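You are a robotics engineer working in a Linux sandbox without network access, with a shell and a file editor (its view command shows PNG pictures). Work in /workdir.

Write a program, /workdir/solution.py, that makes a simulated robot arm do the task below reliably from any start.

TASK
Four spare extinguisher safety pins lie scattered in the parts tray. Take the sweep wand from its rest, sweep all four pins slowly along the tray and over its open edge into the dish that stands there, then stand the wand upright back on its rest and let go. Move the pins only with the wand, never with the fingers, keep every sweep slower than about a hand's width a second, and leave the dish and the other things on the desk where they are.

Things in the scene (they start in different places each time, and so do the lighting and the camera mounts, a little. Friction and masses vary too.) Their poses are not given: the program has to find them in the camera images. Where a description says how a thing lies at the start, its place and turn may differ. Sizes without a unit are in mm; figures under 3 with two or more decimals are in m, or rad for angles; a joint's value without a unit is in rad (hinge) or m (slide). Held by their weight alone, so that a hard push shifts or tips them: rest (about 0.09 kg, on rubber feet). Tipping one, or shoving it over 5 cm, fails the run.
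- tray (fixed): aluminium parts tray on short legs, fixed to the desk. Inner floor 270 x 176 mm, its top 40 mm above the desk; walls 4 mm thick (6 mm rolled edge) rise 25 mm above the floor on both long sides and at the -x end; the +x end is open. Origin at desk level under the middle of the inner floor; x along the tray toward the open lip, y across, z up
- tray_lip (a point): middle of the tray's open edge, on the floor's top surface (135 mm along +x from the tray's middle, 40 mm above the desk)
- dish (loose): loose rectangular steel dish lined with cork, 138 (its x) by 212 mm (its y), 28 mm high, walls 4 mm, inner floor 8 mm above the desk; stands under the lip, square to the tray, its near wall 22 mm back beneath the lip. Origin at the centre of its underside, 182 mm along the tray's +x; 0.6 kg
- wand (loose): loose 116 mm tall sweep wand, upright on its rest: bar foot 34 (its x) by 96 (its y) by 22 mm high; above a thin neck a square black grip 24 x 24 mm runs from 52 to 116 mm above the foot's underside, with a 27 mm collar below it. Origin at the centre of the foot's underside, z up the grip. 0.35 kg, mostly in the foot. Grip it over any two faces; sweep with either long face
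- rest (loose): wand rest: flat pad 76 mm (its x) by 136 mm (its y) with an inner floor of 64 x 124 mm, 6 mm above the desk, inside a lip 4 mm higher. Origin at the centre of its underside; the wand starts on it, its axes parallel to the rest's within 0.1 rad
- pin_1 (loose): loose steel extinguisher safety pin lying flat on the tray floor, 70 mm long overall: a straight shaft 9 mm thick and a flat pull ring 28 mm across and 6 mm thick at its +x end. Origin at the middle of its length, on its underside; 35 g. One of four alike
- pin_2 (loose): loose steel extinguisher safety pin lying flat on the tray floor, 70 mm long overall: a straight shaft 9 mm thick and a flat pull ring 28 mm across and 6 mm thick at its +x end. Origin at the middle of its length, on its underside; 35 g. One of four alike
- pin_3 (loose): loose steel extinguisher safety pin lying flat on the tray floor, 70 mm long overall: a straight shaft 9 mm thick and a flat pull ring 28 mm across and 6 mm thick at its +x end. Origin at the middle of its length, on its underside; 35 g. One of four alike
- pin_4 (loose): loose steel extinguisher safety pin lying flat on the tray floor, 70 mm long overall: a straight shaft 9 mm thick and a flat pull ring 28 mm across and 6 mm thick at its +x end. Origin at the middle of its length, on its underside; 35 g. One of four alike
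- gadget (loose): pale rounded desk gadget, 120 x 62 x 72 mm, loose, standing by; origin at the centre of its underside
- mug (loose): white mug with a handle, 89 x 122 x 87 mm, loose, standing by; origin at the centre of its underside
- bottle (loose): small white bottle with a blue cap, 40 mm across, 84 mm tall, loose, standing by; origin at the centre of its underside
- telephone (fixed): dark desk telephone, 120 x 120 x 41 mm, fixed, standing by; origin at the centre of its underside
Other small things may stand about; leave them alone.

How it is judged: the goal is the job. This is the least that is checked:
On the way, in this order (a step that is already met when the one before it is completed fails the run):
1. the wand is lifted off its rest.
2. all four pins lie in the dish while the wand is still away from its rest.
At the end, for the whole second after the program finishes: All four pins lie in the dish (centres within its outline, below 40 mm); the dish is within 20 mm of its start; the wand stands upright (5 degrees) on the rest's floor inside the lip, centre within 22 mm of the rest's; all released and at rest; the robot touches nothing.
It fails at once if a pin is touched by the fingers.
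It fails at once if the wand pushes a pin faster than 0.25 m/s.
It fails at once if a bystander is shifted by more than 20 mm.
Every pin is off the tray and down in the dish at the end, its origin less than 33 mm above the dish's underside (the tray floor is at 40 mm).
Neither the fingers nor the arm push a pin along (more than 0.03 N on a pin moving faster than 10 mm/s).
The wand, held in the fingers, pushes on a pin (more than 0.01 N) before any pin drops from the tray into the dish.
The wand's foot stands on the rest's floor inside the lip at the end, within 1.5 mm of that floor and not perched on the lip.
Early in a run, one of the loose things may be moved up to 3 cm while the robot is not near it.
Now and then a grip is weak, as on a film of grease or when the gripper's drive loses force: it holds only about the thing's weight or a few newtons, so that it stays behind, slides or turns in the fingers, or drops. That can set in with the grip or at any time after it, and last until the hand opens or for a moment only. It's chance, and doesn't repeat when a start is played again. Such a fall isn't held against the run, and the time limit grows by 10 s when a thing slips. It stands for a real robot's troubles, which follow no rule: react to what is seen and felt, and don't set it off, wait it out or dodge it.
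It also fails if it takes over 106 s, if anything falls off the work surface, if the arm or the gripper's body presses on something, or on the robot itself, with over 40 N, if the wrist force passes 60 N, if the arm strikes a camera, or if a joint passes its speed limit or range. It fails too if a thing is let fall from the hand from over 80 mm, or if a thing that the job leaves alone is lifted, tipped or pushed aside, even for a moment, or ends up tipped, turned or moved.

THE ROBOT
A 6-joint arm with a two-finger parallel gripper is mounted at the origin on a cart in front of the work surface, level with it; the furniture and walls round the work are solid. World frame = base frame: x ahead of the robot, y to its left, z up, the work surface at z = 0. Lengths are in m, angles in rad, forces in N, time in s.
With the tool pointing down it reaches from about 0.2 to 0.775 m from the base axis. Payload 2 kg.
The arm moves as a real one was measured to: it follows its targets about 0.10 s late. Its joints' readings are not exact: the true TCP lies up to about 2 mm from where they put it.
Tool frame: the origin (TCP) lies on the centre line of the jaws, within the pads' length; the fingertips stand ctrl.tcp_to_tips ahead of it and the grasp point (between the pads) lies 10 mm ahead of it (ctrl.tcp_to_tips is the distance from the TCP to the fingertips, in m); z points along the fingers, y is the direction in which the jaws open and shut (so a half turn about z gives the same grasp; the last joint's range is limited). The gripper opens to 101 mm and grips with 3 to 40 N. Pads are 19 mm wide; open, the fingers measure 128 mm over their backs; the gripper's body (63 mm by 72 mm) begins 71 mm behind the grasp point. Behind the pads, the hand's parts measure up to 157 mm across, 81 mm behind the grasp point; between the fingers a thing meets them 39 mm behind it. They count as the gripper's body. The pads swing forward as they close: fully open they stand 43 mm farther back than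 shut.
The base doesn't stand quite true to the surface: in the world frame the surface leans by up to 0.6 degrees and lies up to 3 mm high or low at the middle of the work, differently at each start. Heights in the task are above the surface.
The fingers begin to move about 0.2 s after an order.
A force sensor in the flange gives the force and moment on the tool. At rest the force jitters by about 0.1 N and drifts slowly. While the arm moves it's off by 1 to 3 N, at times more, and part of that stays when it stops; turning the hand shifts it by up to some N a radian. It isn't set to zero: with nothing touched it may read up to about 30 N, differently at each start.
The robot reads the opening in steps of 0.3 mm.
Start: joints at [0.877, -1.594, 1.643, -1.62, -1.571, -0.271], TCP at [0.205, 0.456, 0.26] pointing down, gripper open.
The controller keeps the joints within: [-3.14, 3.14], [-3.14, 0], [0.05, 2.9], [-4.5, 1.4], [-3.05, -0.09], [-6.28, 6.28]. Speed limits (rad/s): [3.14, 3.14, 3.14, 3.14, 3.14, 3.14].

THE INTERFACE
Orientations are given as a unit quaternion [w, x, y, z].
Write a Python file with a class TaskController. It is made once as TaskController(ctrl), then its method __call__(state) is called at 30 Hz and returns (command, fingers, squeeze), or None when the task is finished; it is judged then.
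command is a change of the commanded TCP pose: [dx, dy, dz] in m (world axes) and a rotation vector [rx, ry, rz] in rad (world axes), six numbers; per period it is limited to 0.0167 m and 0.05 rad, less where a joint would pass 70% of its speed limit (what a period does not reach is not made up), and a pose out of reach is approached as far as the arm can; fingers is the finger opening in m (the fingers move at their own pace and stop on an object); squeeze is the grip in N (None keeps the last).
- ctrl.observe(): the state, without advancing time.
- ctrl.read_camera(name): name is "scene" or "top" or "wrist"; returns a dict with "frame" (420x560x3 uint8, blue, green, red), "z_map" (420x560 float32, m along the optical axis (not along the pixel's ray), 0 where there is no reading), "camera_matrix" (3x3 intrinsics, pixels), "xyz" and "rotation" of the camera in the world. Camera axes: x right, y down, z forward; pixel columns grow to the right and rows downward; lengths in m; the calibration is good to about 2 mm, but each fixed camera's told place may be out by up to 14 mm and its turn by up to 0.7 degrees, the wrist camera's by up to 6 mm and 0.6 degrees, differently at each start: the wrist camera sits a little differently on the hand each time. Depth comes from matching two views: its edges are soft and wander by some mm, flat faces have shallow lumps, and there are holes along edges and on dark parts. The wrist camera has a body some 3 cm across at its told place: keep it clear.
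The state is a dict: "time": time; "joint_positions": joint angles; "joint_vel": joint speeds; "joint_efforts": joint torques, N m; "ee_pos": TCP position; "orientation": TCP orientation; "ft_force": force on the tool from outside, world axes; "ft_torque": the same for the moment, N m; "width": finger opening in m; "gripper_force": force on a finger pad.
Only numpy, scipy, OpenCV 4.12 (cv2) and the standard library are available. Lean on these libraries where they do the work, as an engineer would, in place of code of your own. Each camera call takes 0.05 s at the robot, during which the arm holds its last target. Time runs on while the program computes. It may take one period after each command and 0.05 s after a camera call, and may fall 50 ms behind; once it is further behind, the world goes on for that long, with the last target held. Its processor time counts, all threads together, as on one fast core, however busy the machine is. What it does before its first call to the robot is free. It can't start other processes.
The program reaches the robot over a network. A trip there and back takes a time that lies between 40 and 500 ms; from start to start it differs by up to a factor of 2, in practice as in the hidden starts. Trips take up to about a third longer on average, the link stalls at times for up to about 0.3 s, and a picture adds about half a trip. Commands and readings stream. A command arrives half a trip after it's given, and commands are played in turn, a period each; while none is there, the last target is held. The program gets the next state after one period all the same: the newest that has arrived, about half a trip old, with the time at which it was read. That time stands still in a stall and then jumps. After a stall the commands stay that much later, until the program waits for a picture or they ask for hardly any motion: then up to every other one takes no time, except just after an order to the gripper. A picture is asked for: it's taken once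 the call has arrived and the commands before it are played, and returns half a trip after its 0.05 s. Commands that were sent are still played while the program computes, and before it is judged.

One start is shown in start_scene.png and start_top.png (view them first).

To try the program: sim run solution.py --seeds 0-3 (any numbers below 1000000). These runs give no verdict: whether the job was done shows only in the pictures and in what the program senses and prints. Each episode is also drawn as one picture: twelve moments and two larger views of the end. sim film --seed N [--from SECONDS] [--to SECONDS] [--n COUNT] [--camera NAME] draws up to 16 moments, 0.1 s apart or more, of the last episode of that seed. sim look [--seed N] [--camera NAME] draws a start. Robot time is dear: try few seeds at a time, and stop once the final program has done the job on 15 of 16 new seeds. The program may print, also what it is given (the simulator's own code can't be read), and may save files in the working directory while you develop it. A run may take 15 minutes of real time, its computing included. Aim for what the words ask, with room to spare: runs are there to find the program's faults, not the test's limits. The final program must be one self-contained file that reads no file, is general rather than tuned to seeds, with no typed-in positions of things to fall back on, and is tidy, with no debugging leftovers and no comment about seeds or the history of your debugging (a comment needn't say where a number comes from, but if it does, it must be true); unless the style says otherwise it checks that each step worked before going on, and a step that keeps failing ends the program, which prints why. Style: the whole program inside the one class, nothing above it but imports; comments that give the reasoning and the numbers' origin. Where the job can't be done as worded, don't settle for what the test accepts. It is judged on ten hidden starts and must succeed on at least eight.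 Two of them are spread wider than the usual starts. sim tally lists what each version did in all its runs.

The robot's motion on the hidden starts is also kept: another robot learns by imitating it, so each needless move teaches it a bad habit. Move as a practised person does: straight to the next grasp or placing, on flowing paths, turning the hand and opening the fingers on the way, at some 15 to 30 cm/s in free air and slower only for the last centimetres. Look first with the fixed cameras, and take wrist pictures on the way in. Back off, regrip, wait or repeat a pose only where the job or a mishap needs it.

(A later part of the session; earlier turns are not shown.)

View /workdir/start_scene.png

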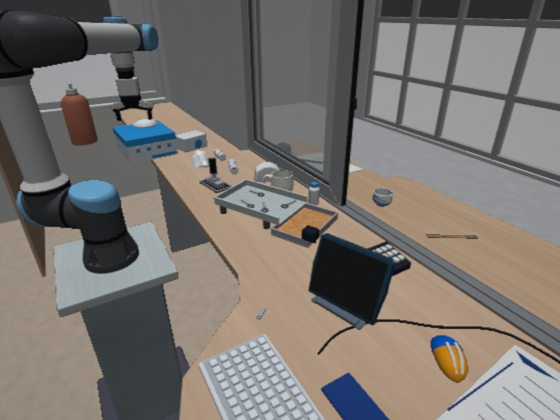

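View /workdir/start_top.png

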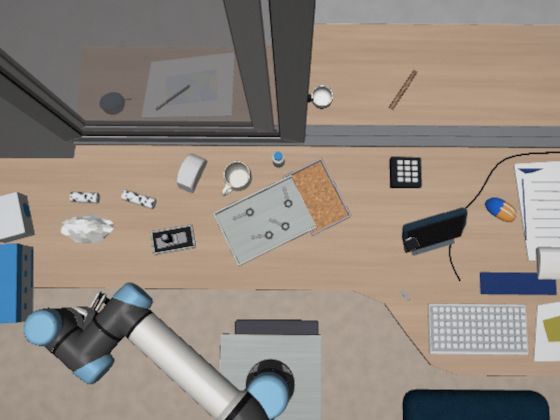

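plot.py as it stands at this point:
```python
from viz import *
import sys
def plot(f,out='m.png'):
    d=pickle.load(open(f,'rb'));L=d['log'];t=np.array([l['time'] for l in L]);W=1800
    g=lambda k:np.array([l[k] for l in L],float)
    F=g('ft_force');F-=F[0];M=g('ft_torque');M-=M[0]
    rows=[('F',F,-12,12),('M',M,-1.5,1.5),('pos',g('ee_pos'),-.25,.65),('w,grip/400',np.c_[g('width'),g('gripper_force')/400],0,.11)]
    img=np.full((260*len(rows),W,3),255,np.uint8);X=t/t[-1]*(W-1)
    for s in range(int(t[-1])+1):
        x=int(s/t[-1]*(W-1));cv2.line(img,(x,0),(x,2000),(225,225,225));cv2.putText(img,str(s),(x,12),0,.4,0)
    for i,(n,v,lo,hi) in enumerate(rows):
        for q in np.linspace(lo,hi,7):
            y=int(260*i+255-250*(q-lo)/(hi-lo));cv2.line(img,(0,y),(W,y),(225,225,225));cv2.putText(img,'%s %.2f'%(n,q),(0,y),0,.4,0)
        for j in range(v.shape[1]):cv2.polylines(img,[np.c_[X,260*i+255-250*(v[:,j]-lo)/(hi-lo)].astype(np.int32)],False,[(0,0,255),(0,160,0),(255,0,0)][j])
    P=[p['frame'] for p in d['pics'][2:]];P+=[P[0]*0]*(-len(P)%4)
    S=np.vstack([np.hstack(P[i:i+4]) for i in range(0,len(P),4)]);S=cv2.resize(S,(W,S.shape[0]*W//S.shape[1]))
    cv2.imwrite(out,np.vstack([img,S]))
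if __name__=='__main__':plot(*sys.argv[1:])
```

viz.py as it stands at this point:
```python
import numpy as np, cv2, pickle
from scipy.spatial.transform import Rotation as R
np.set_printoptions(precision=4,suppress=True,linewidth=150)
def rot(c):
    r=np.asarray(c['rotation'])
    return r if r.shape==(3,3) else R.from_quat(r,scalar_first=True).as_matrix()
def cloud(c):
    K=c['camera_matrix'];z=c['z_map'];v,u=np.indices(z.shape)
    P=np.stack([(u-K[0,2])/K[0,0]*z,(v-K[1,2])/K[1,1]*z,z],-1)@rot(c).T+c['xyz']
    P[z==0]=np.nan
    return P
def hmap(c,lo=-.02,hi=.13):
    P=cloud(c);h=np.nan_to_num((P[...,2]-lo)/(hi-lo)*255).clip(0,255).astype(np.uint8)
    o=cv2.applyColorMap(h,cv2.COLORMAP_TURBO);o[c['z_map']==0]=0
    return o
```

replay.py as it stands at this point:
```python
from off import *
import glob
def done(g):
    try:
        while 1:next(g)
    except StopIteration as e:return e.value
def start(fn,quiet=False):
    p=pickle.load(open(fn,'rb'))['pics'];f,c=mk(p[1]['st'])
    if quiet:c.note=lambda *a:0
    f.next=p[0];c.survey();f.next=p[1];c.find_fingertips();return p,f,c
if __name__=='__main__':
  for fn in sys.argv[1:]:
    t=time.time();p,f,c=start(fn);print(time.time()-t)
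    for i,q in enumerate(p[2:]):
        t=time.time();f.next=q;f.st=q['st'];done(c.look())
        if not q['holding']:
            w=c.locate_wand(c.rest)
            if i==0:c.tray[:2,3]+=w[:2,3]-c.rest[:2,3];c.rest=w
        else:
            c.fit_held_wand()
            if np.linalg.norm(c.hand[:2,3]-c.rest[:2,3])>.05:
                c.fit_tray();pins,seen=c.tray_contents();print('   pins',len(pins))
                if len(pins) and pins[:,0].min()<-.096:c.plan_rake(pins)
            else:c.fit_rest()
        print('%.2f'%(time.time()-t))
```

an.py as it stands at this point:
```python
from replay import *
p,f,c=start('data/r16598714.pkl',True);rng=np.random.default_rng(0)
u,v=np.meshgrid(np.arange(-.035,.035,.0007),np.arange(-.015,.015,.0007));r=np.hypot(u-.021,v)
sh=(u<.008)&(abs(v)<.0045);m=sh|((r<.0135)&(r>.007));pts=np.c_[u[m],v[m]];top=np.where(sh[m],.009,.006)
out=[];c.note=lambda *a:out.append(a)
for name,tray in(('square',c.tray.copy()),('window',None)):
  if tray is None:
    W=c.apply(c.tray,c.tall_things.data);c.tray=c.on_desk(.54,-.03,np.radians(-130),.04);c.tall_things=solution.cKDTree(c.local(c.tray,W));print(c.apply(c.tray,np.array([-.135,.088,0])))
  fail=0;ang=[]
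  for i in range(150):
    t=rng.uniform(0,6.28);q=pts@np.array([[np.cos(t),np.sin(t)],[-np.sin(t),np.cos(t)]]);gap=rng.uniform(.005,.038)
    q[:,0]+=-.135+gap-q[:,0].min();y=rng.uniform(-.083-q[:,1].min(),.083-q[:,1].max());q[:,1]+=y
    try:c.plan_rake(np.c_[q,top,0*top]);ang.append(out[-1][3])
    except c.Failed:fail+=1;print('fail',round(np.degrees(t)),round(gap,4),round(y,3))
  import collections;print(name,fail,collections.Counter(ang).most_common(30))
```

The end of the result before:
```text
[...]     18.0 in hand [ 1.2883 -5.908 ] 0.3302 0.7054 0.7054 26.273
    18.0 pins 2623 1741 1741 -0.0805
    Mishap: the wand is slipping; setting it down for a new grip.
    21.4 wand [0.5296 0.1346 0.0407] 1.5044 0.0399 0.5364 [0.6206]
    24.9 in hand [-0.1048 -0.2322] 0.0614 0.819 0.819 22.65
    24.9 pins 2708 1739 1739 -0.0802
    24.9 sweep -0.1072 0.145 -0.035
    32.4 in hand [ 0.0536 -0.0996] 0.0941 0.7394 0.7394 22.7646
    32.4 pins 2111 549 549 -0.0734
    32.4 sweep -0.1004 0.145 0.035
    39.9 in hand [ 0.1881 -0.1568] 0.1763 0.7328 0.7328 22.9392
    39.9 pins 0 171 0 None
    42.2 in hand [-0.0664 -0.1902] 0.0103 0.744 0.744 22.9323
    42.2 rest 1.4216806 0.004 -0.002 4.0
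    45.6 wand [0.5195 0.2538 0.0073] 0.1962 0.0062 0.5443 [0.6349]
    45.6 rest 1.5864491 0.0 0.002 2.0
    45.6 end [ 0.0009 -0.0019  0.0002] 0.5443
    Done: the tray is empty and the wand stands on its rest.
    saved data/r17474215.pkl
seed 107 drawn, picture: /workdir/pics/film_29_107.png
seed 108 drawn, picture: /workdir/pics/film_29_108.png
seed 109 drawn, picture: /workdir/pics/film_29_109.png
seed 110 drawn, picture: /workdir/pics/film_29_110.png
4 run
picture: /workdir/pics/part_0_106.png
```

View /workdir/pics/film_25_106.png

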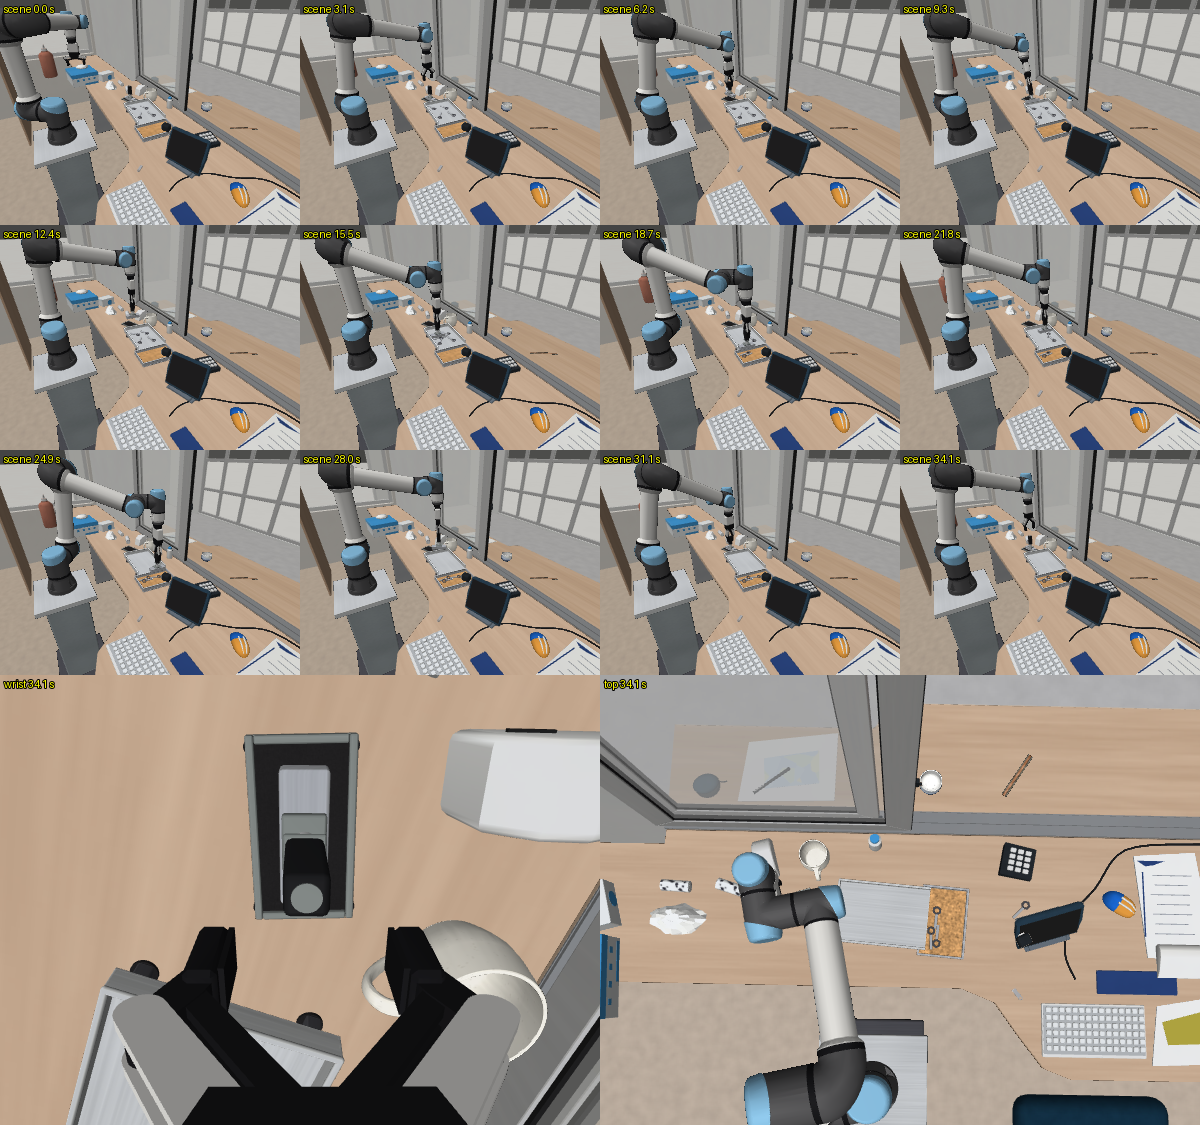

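```bash
cd /workdir; python3 plot.py data/r17325869.pkl; sim film --seed 106 --from 23.6 --to 25.6 --n 16 --camera wrist
```

View /workdir/m.png

```text
picture: /workdir/pics/part_1_106.png
```

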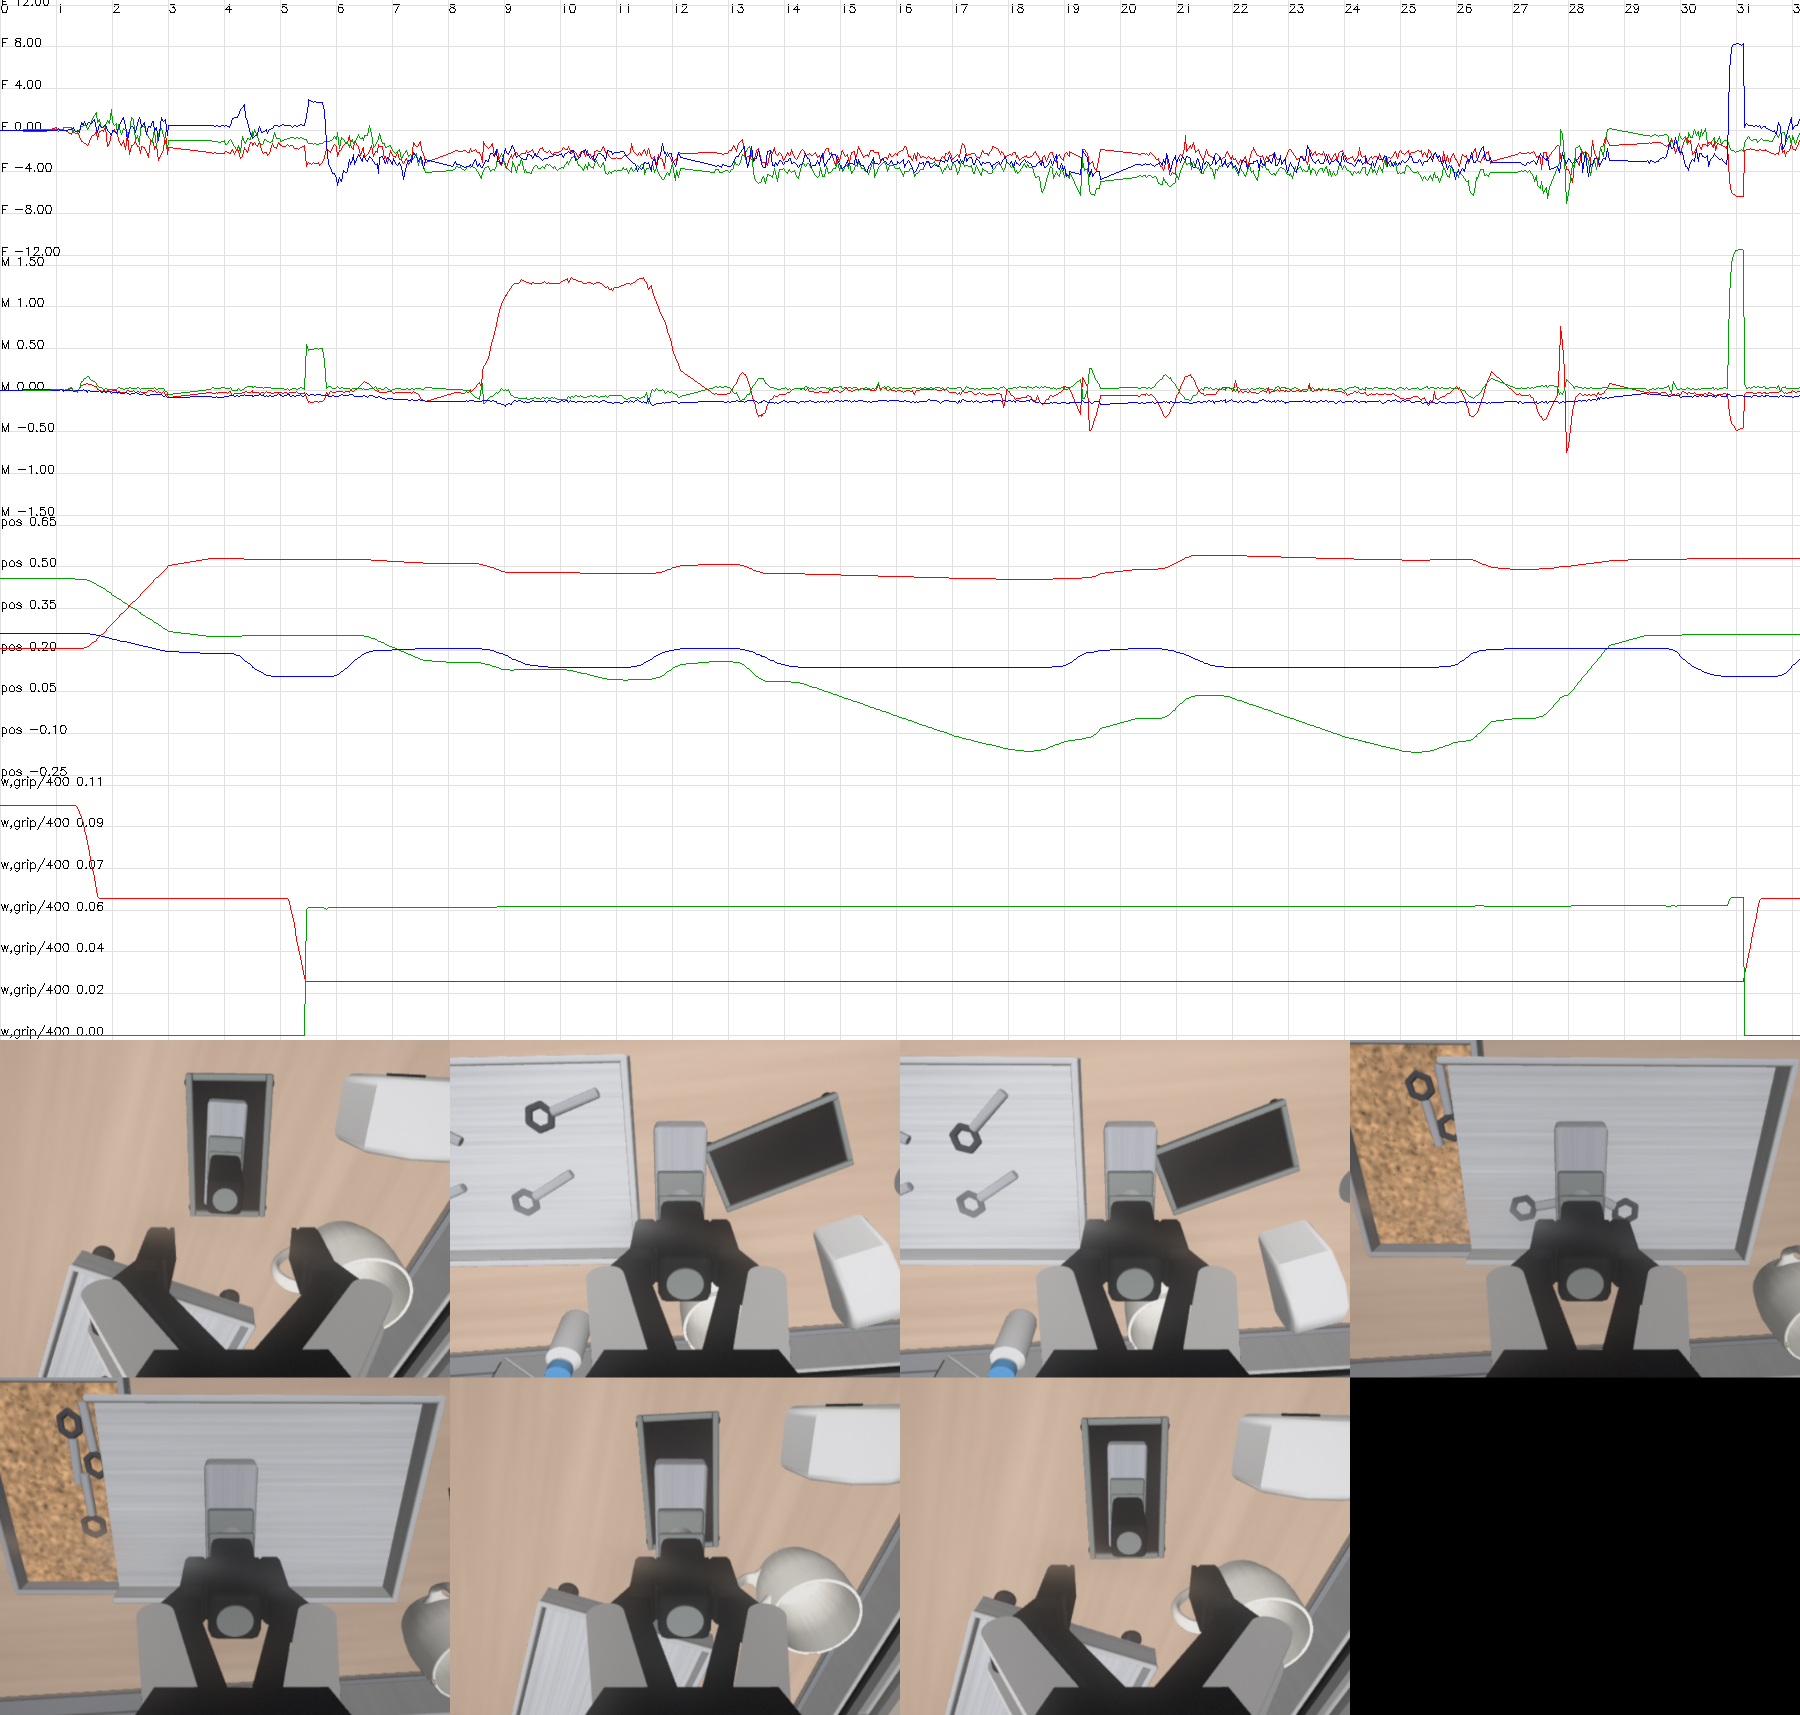

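View /workdir/pics/part_1_106.png

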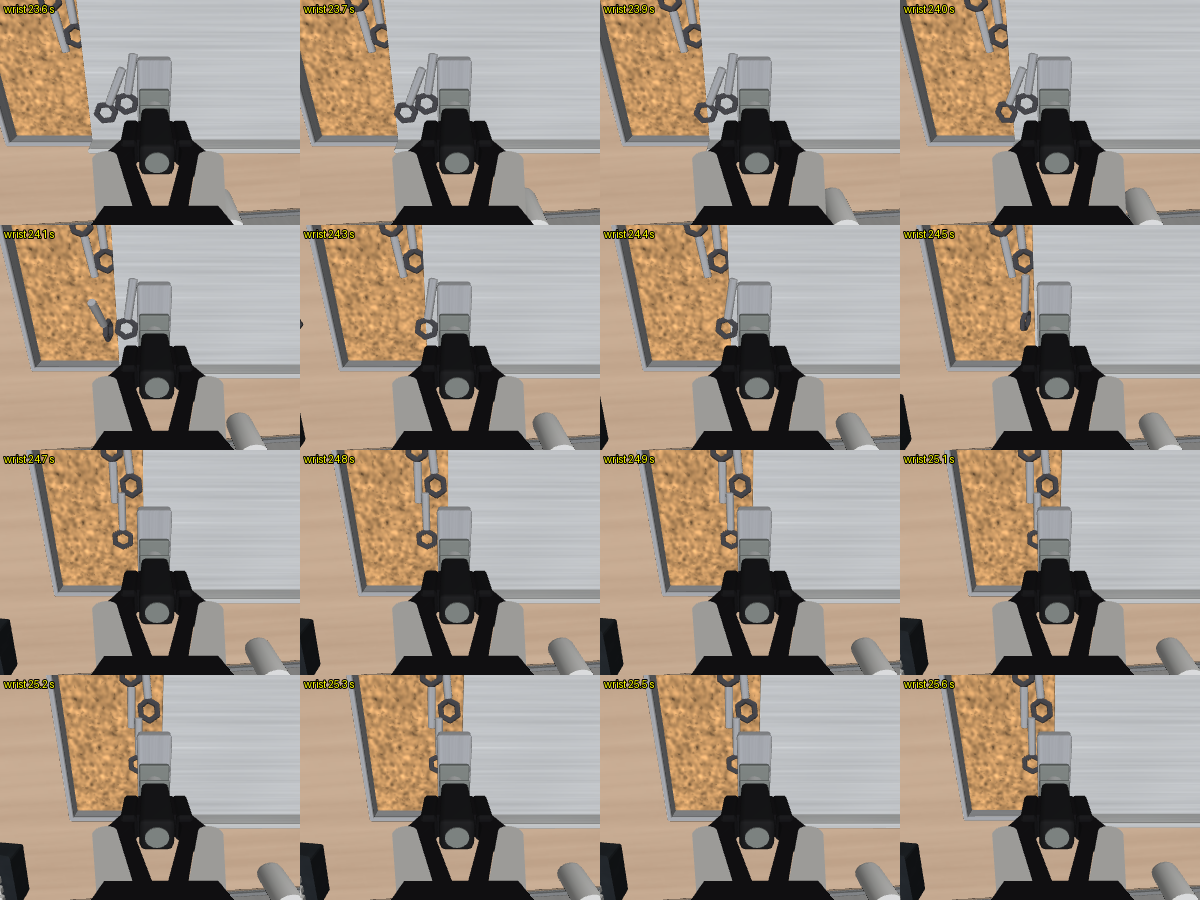

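```bash
cd /workdir; sim film --seed 106 --from 24.0 --to 24.5 --n 6 --camera scene;  sim film --seed 106 --from 24.0 --to 24.3 --n 4 --camera wrist
```

View /workdir/pics/part_2_106.png

View /workdir/pics/part_3_106.png

```text
picture: /workdir/pics/part_2_106.png
picture: /workdir/pics/part_3_106.png
```

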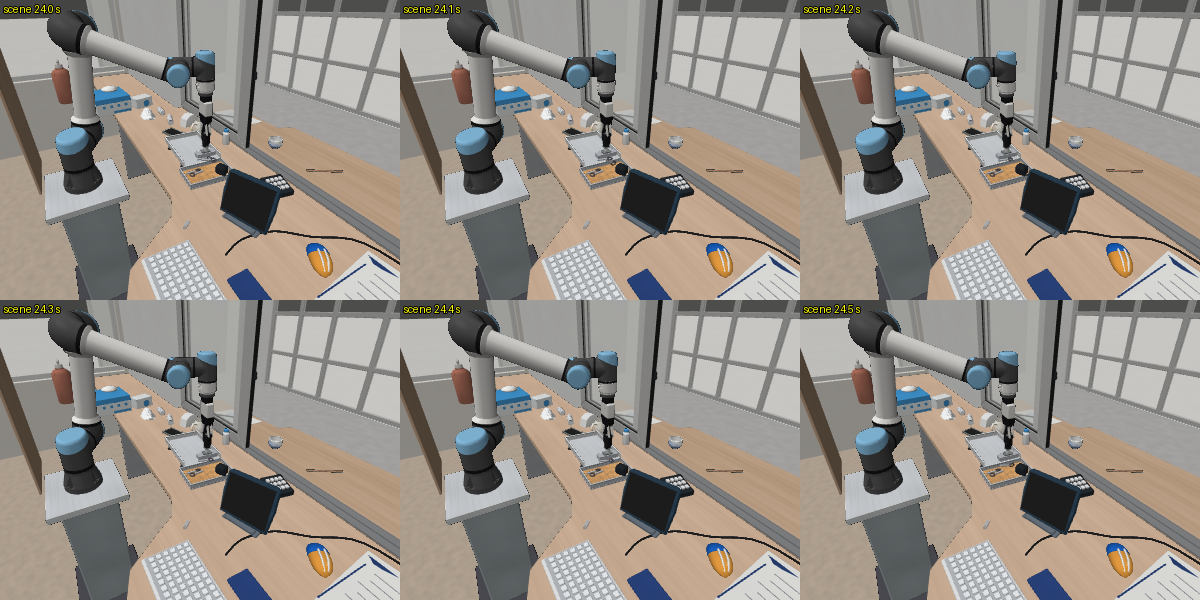

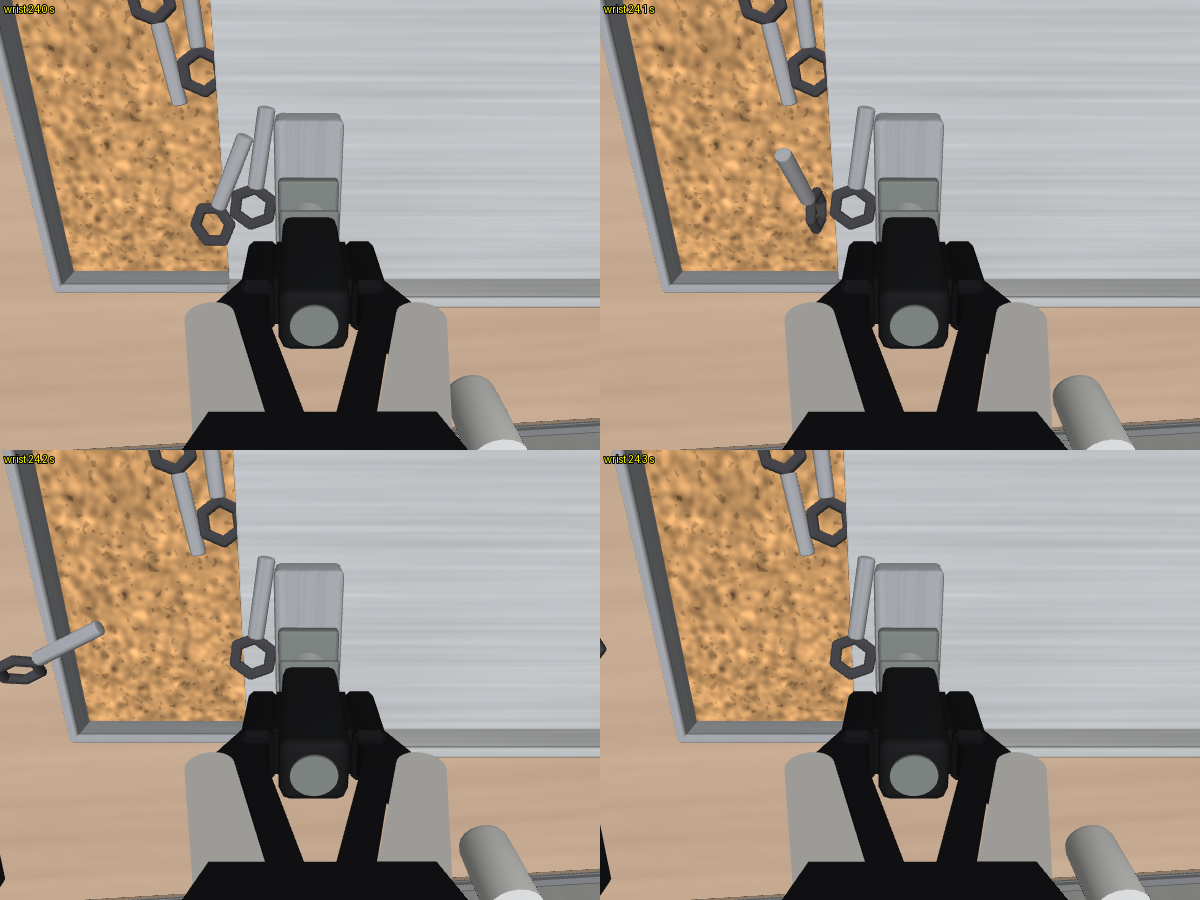

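```bash
cd /workdir; python3 plot.py data/r17521918.pkl; python3 -c "
from viz import *
a=cv2.imread('m.png');p=pickle.load(open('data/r17414292.pkl','rb'))['pics'];q=pickle.load(open('data/r17474215.pkl','rb'))['pics']
b=cv2.resize(np.hstack([p[-1]['frame'],q[5]['frame'],q[6]['frame']]),(1800,450))
cv2.imwrite('m.png',np.vstack([cv2.resize(a[:1040,:900],(1800,1040)),b]))
for x in pickle.load(open('data/r17521918.pkl','rb'))['pics'][2:7]:print(x['st']['time'],x['st']['ee_pos'],x['target'][:3,3],x['st']['width'])"
```

View /workdir/m.png

```text
3.7333 [0.52   0.2649 0.187 ] [0.5201 0.2649 0.187 ] 0.060135
9.5417 [0.5232 0.2854 0.2308] [0.5233 0.2854 0.2307] 0.05985
13.8 [0.5225 0.2853 0.2308] [0.5225 0.2852 0.2308] 0.05985
18.7583 [0.5583 0.106  0.2057] [0.5585 0.106  0.206 ] 0.02337
21.1833 [0.5235 0.2857 0.2112] [0.5237 0.2857 0.2116] 0.02337
```

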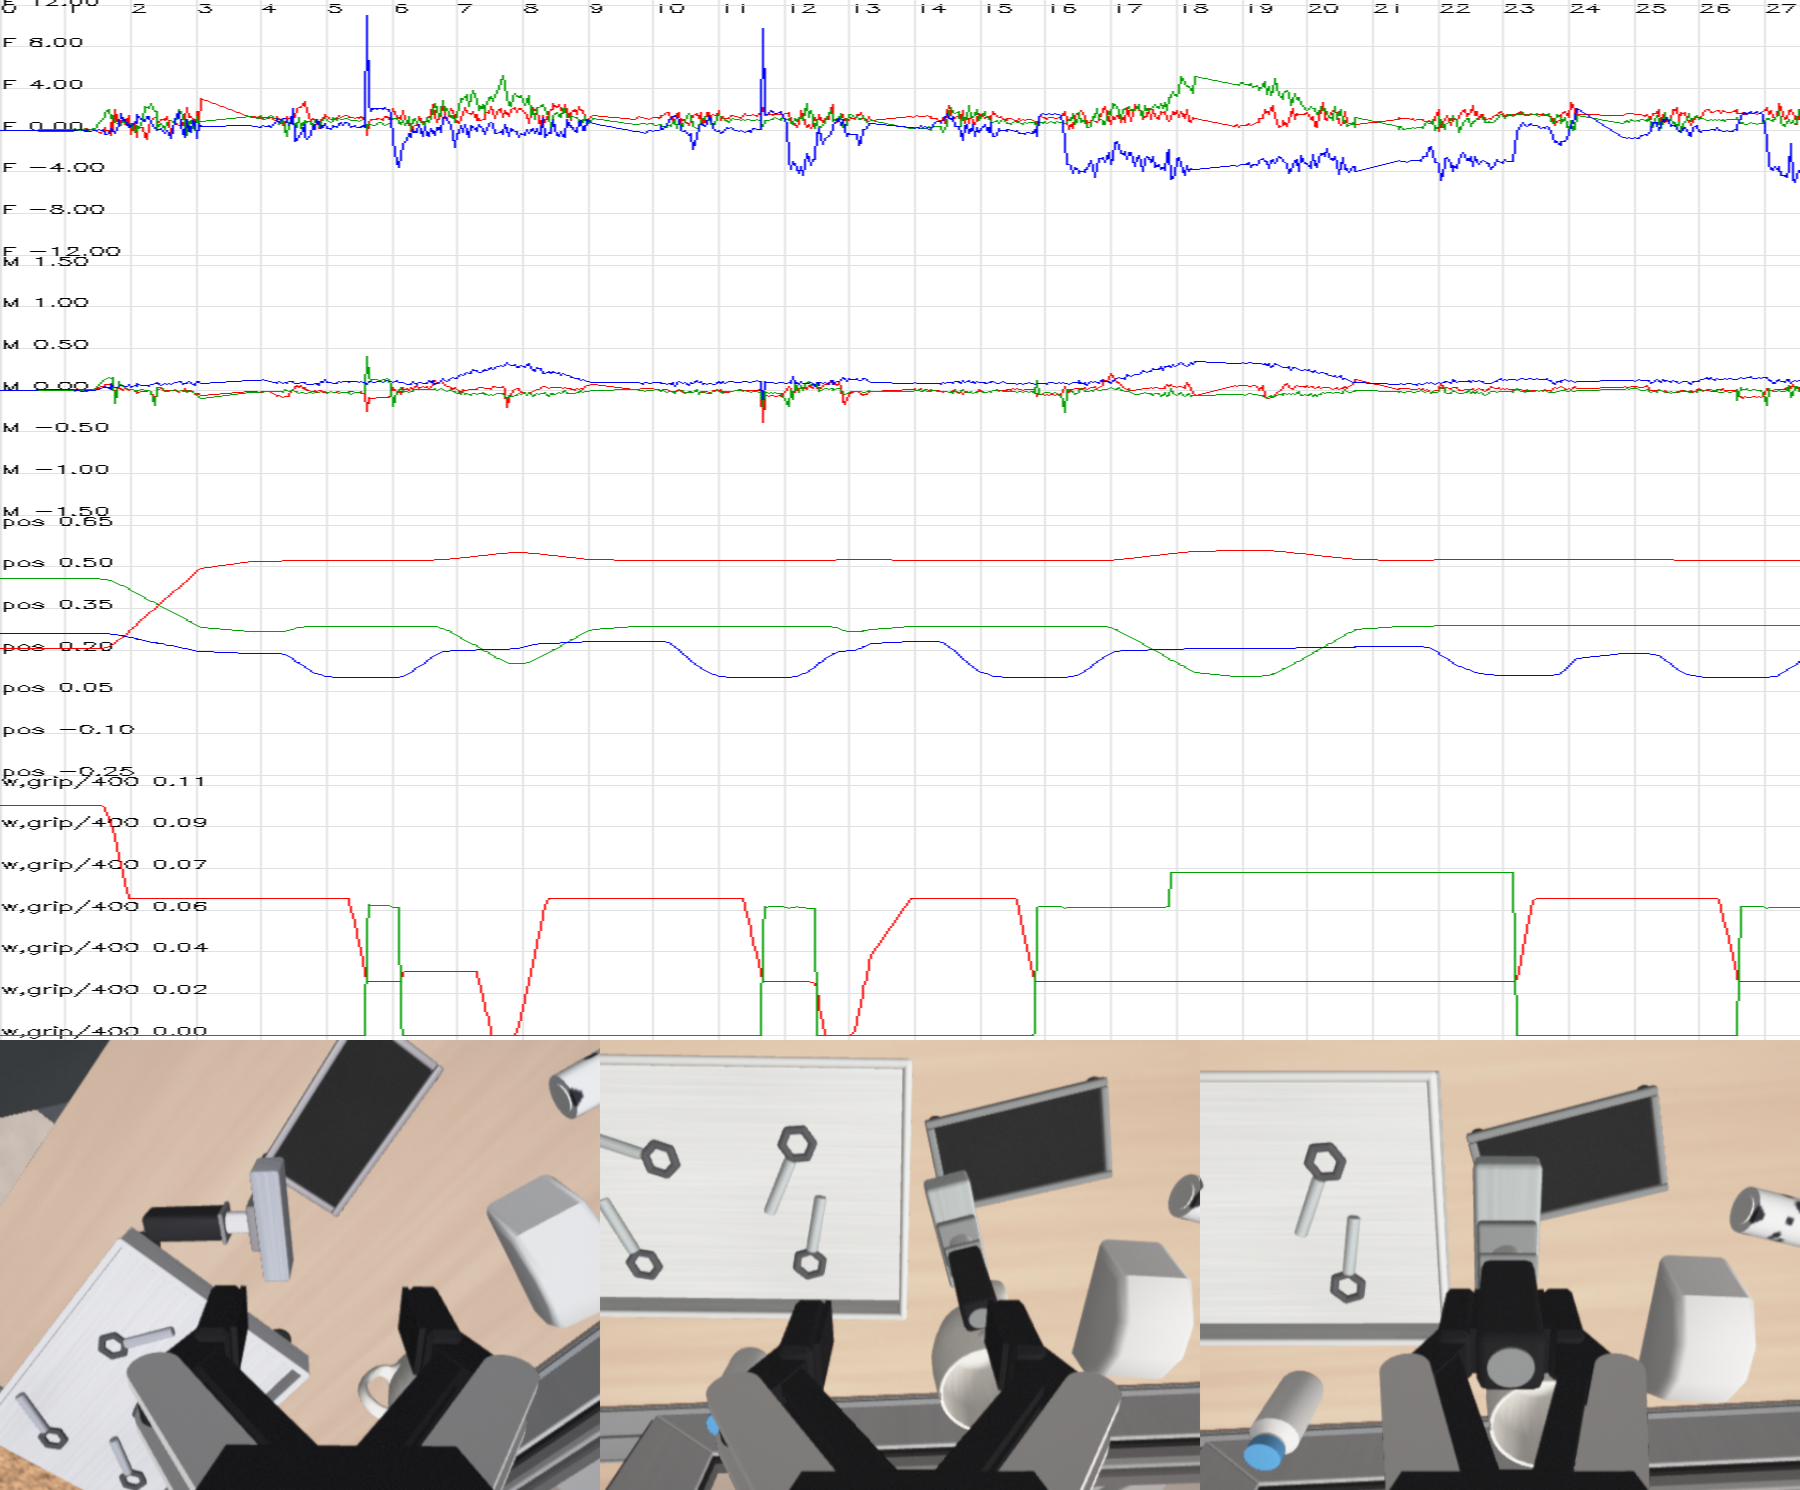

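```bash
cd /workdir; cat > an.py <<'E'
from replay import *
I=[]
for fn in sorted(glob.glob('data/r1[67]*.pkl')):
    p=pickle.load(open(fn,'rb'))['pics']
    if len(p)<7 or not p[-3]['holding']:continue
    p,f,c=start(fn,True);f.next=p[2];done(c.look());w=c.locate_wand(c.rest);c.tray[:2,3]+=w[:2,3]-c.rest[:2,3]
    f.next=p[-3];done(c.look());c.fit_tray()
    x,y,z=np.moveaxis(c.local(c.tray,c.points),-1,0)
    sat=cv2.cvtColor(c.frame,cv2.COLOR_BGR2HSV)[...,1]
    reg=(x>.137)&(x<.243)&(abs(y)<.098)&(z<-.004)
    m=c.morph(reg&(sat<.5*np.median(sat[reg]))&(z>-.031),cv2.MORPH_OPEN,3)
    A=np.nansum((c.depth[m]/c.lens[0,0])**2/.91)*1e6
    print(fn,round(A));a=c.frame.copy();a[m,2]=255;a=a[:280,:180].copy();cv2.putText(a,str(round(A)),(100,270),0,.7,(255,0,0),2);I.append(cv2.resize(a,None,fx=1.6,fy=1.6))
I+=[I[0]*0]*(-len(I)%6)
cv2.imwrite('m.png',np.vstack([np.hstack(I[i:i+6]) for i in range(0,len(I),6)]))
E
python3 an.py
```

View /workdir/m.png

```text
data/r16332764.pkl 2546
data/r16333784.pkl 2793
data/r16598714.pkl 2374
data/r16600401.pkl 2895
data/r16678645.pkl 2718
data/r17159089.pkl 2525
data/r17250829.pkl 2412
data/r17250942.pkl 2371
data/r17256508.pkl 2838
data/r17260870.pkl 2914
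data/r17313877.pkl 2972
data/r17324042.pkl 2641
data/r17325869.pkl 2243
data/r17458912.pkl 2682
data/r17474215.pkl 2445
data/r17521918.pkl 2796
```

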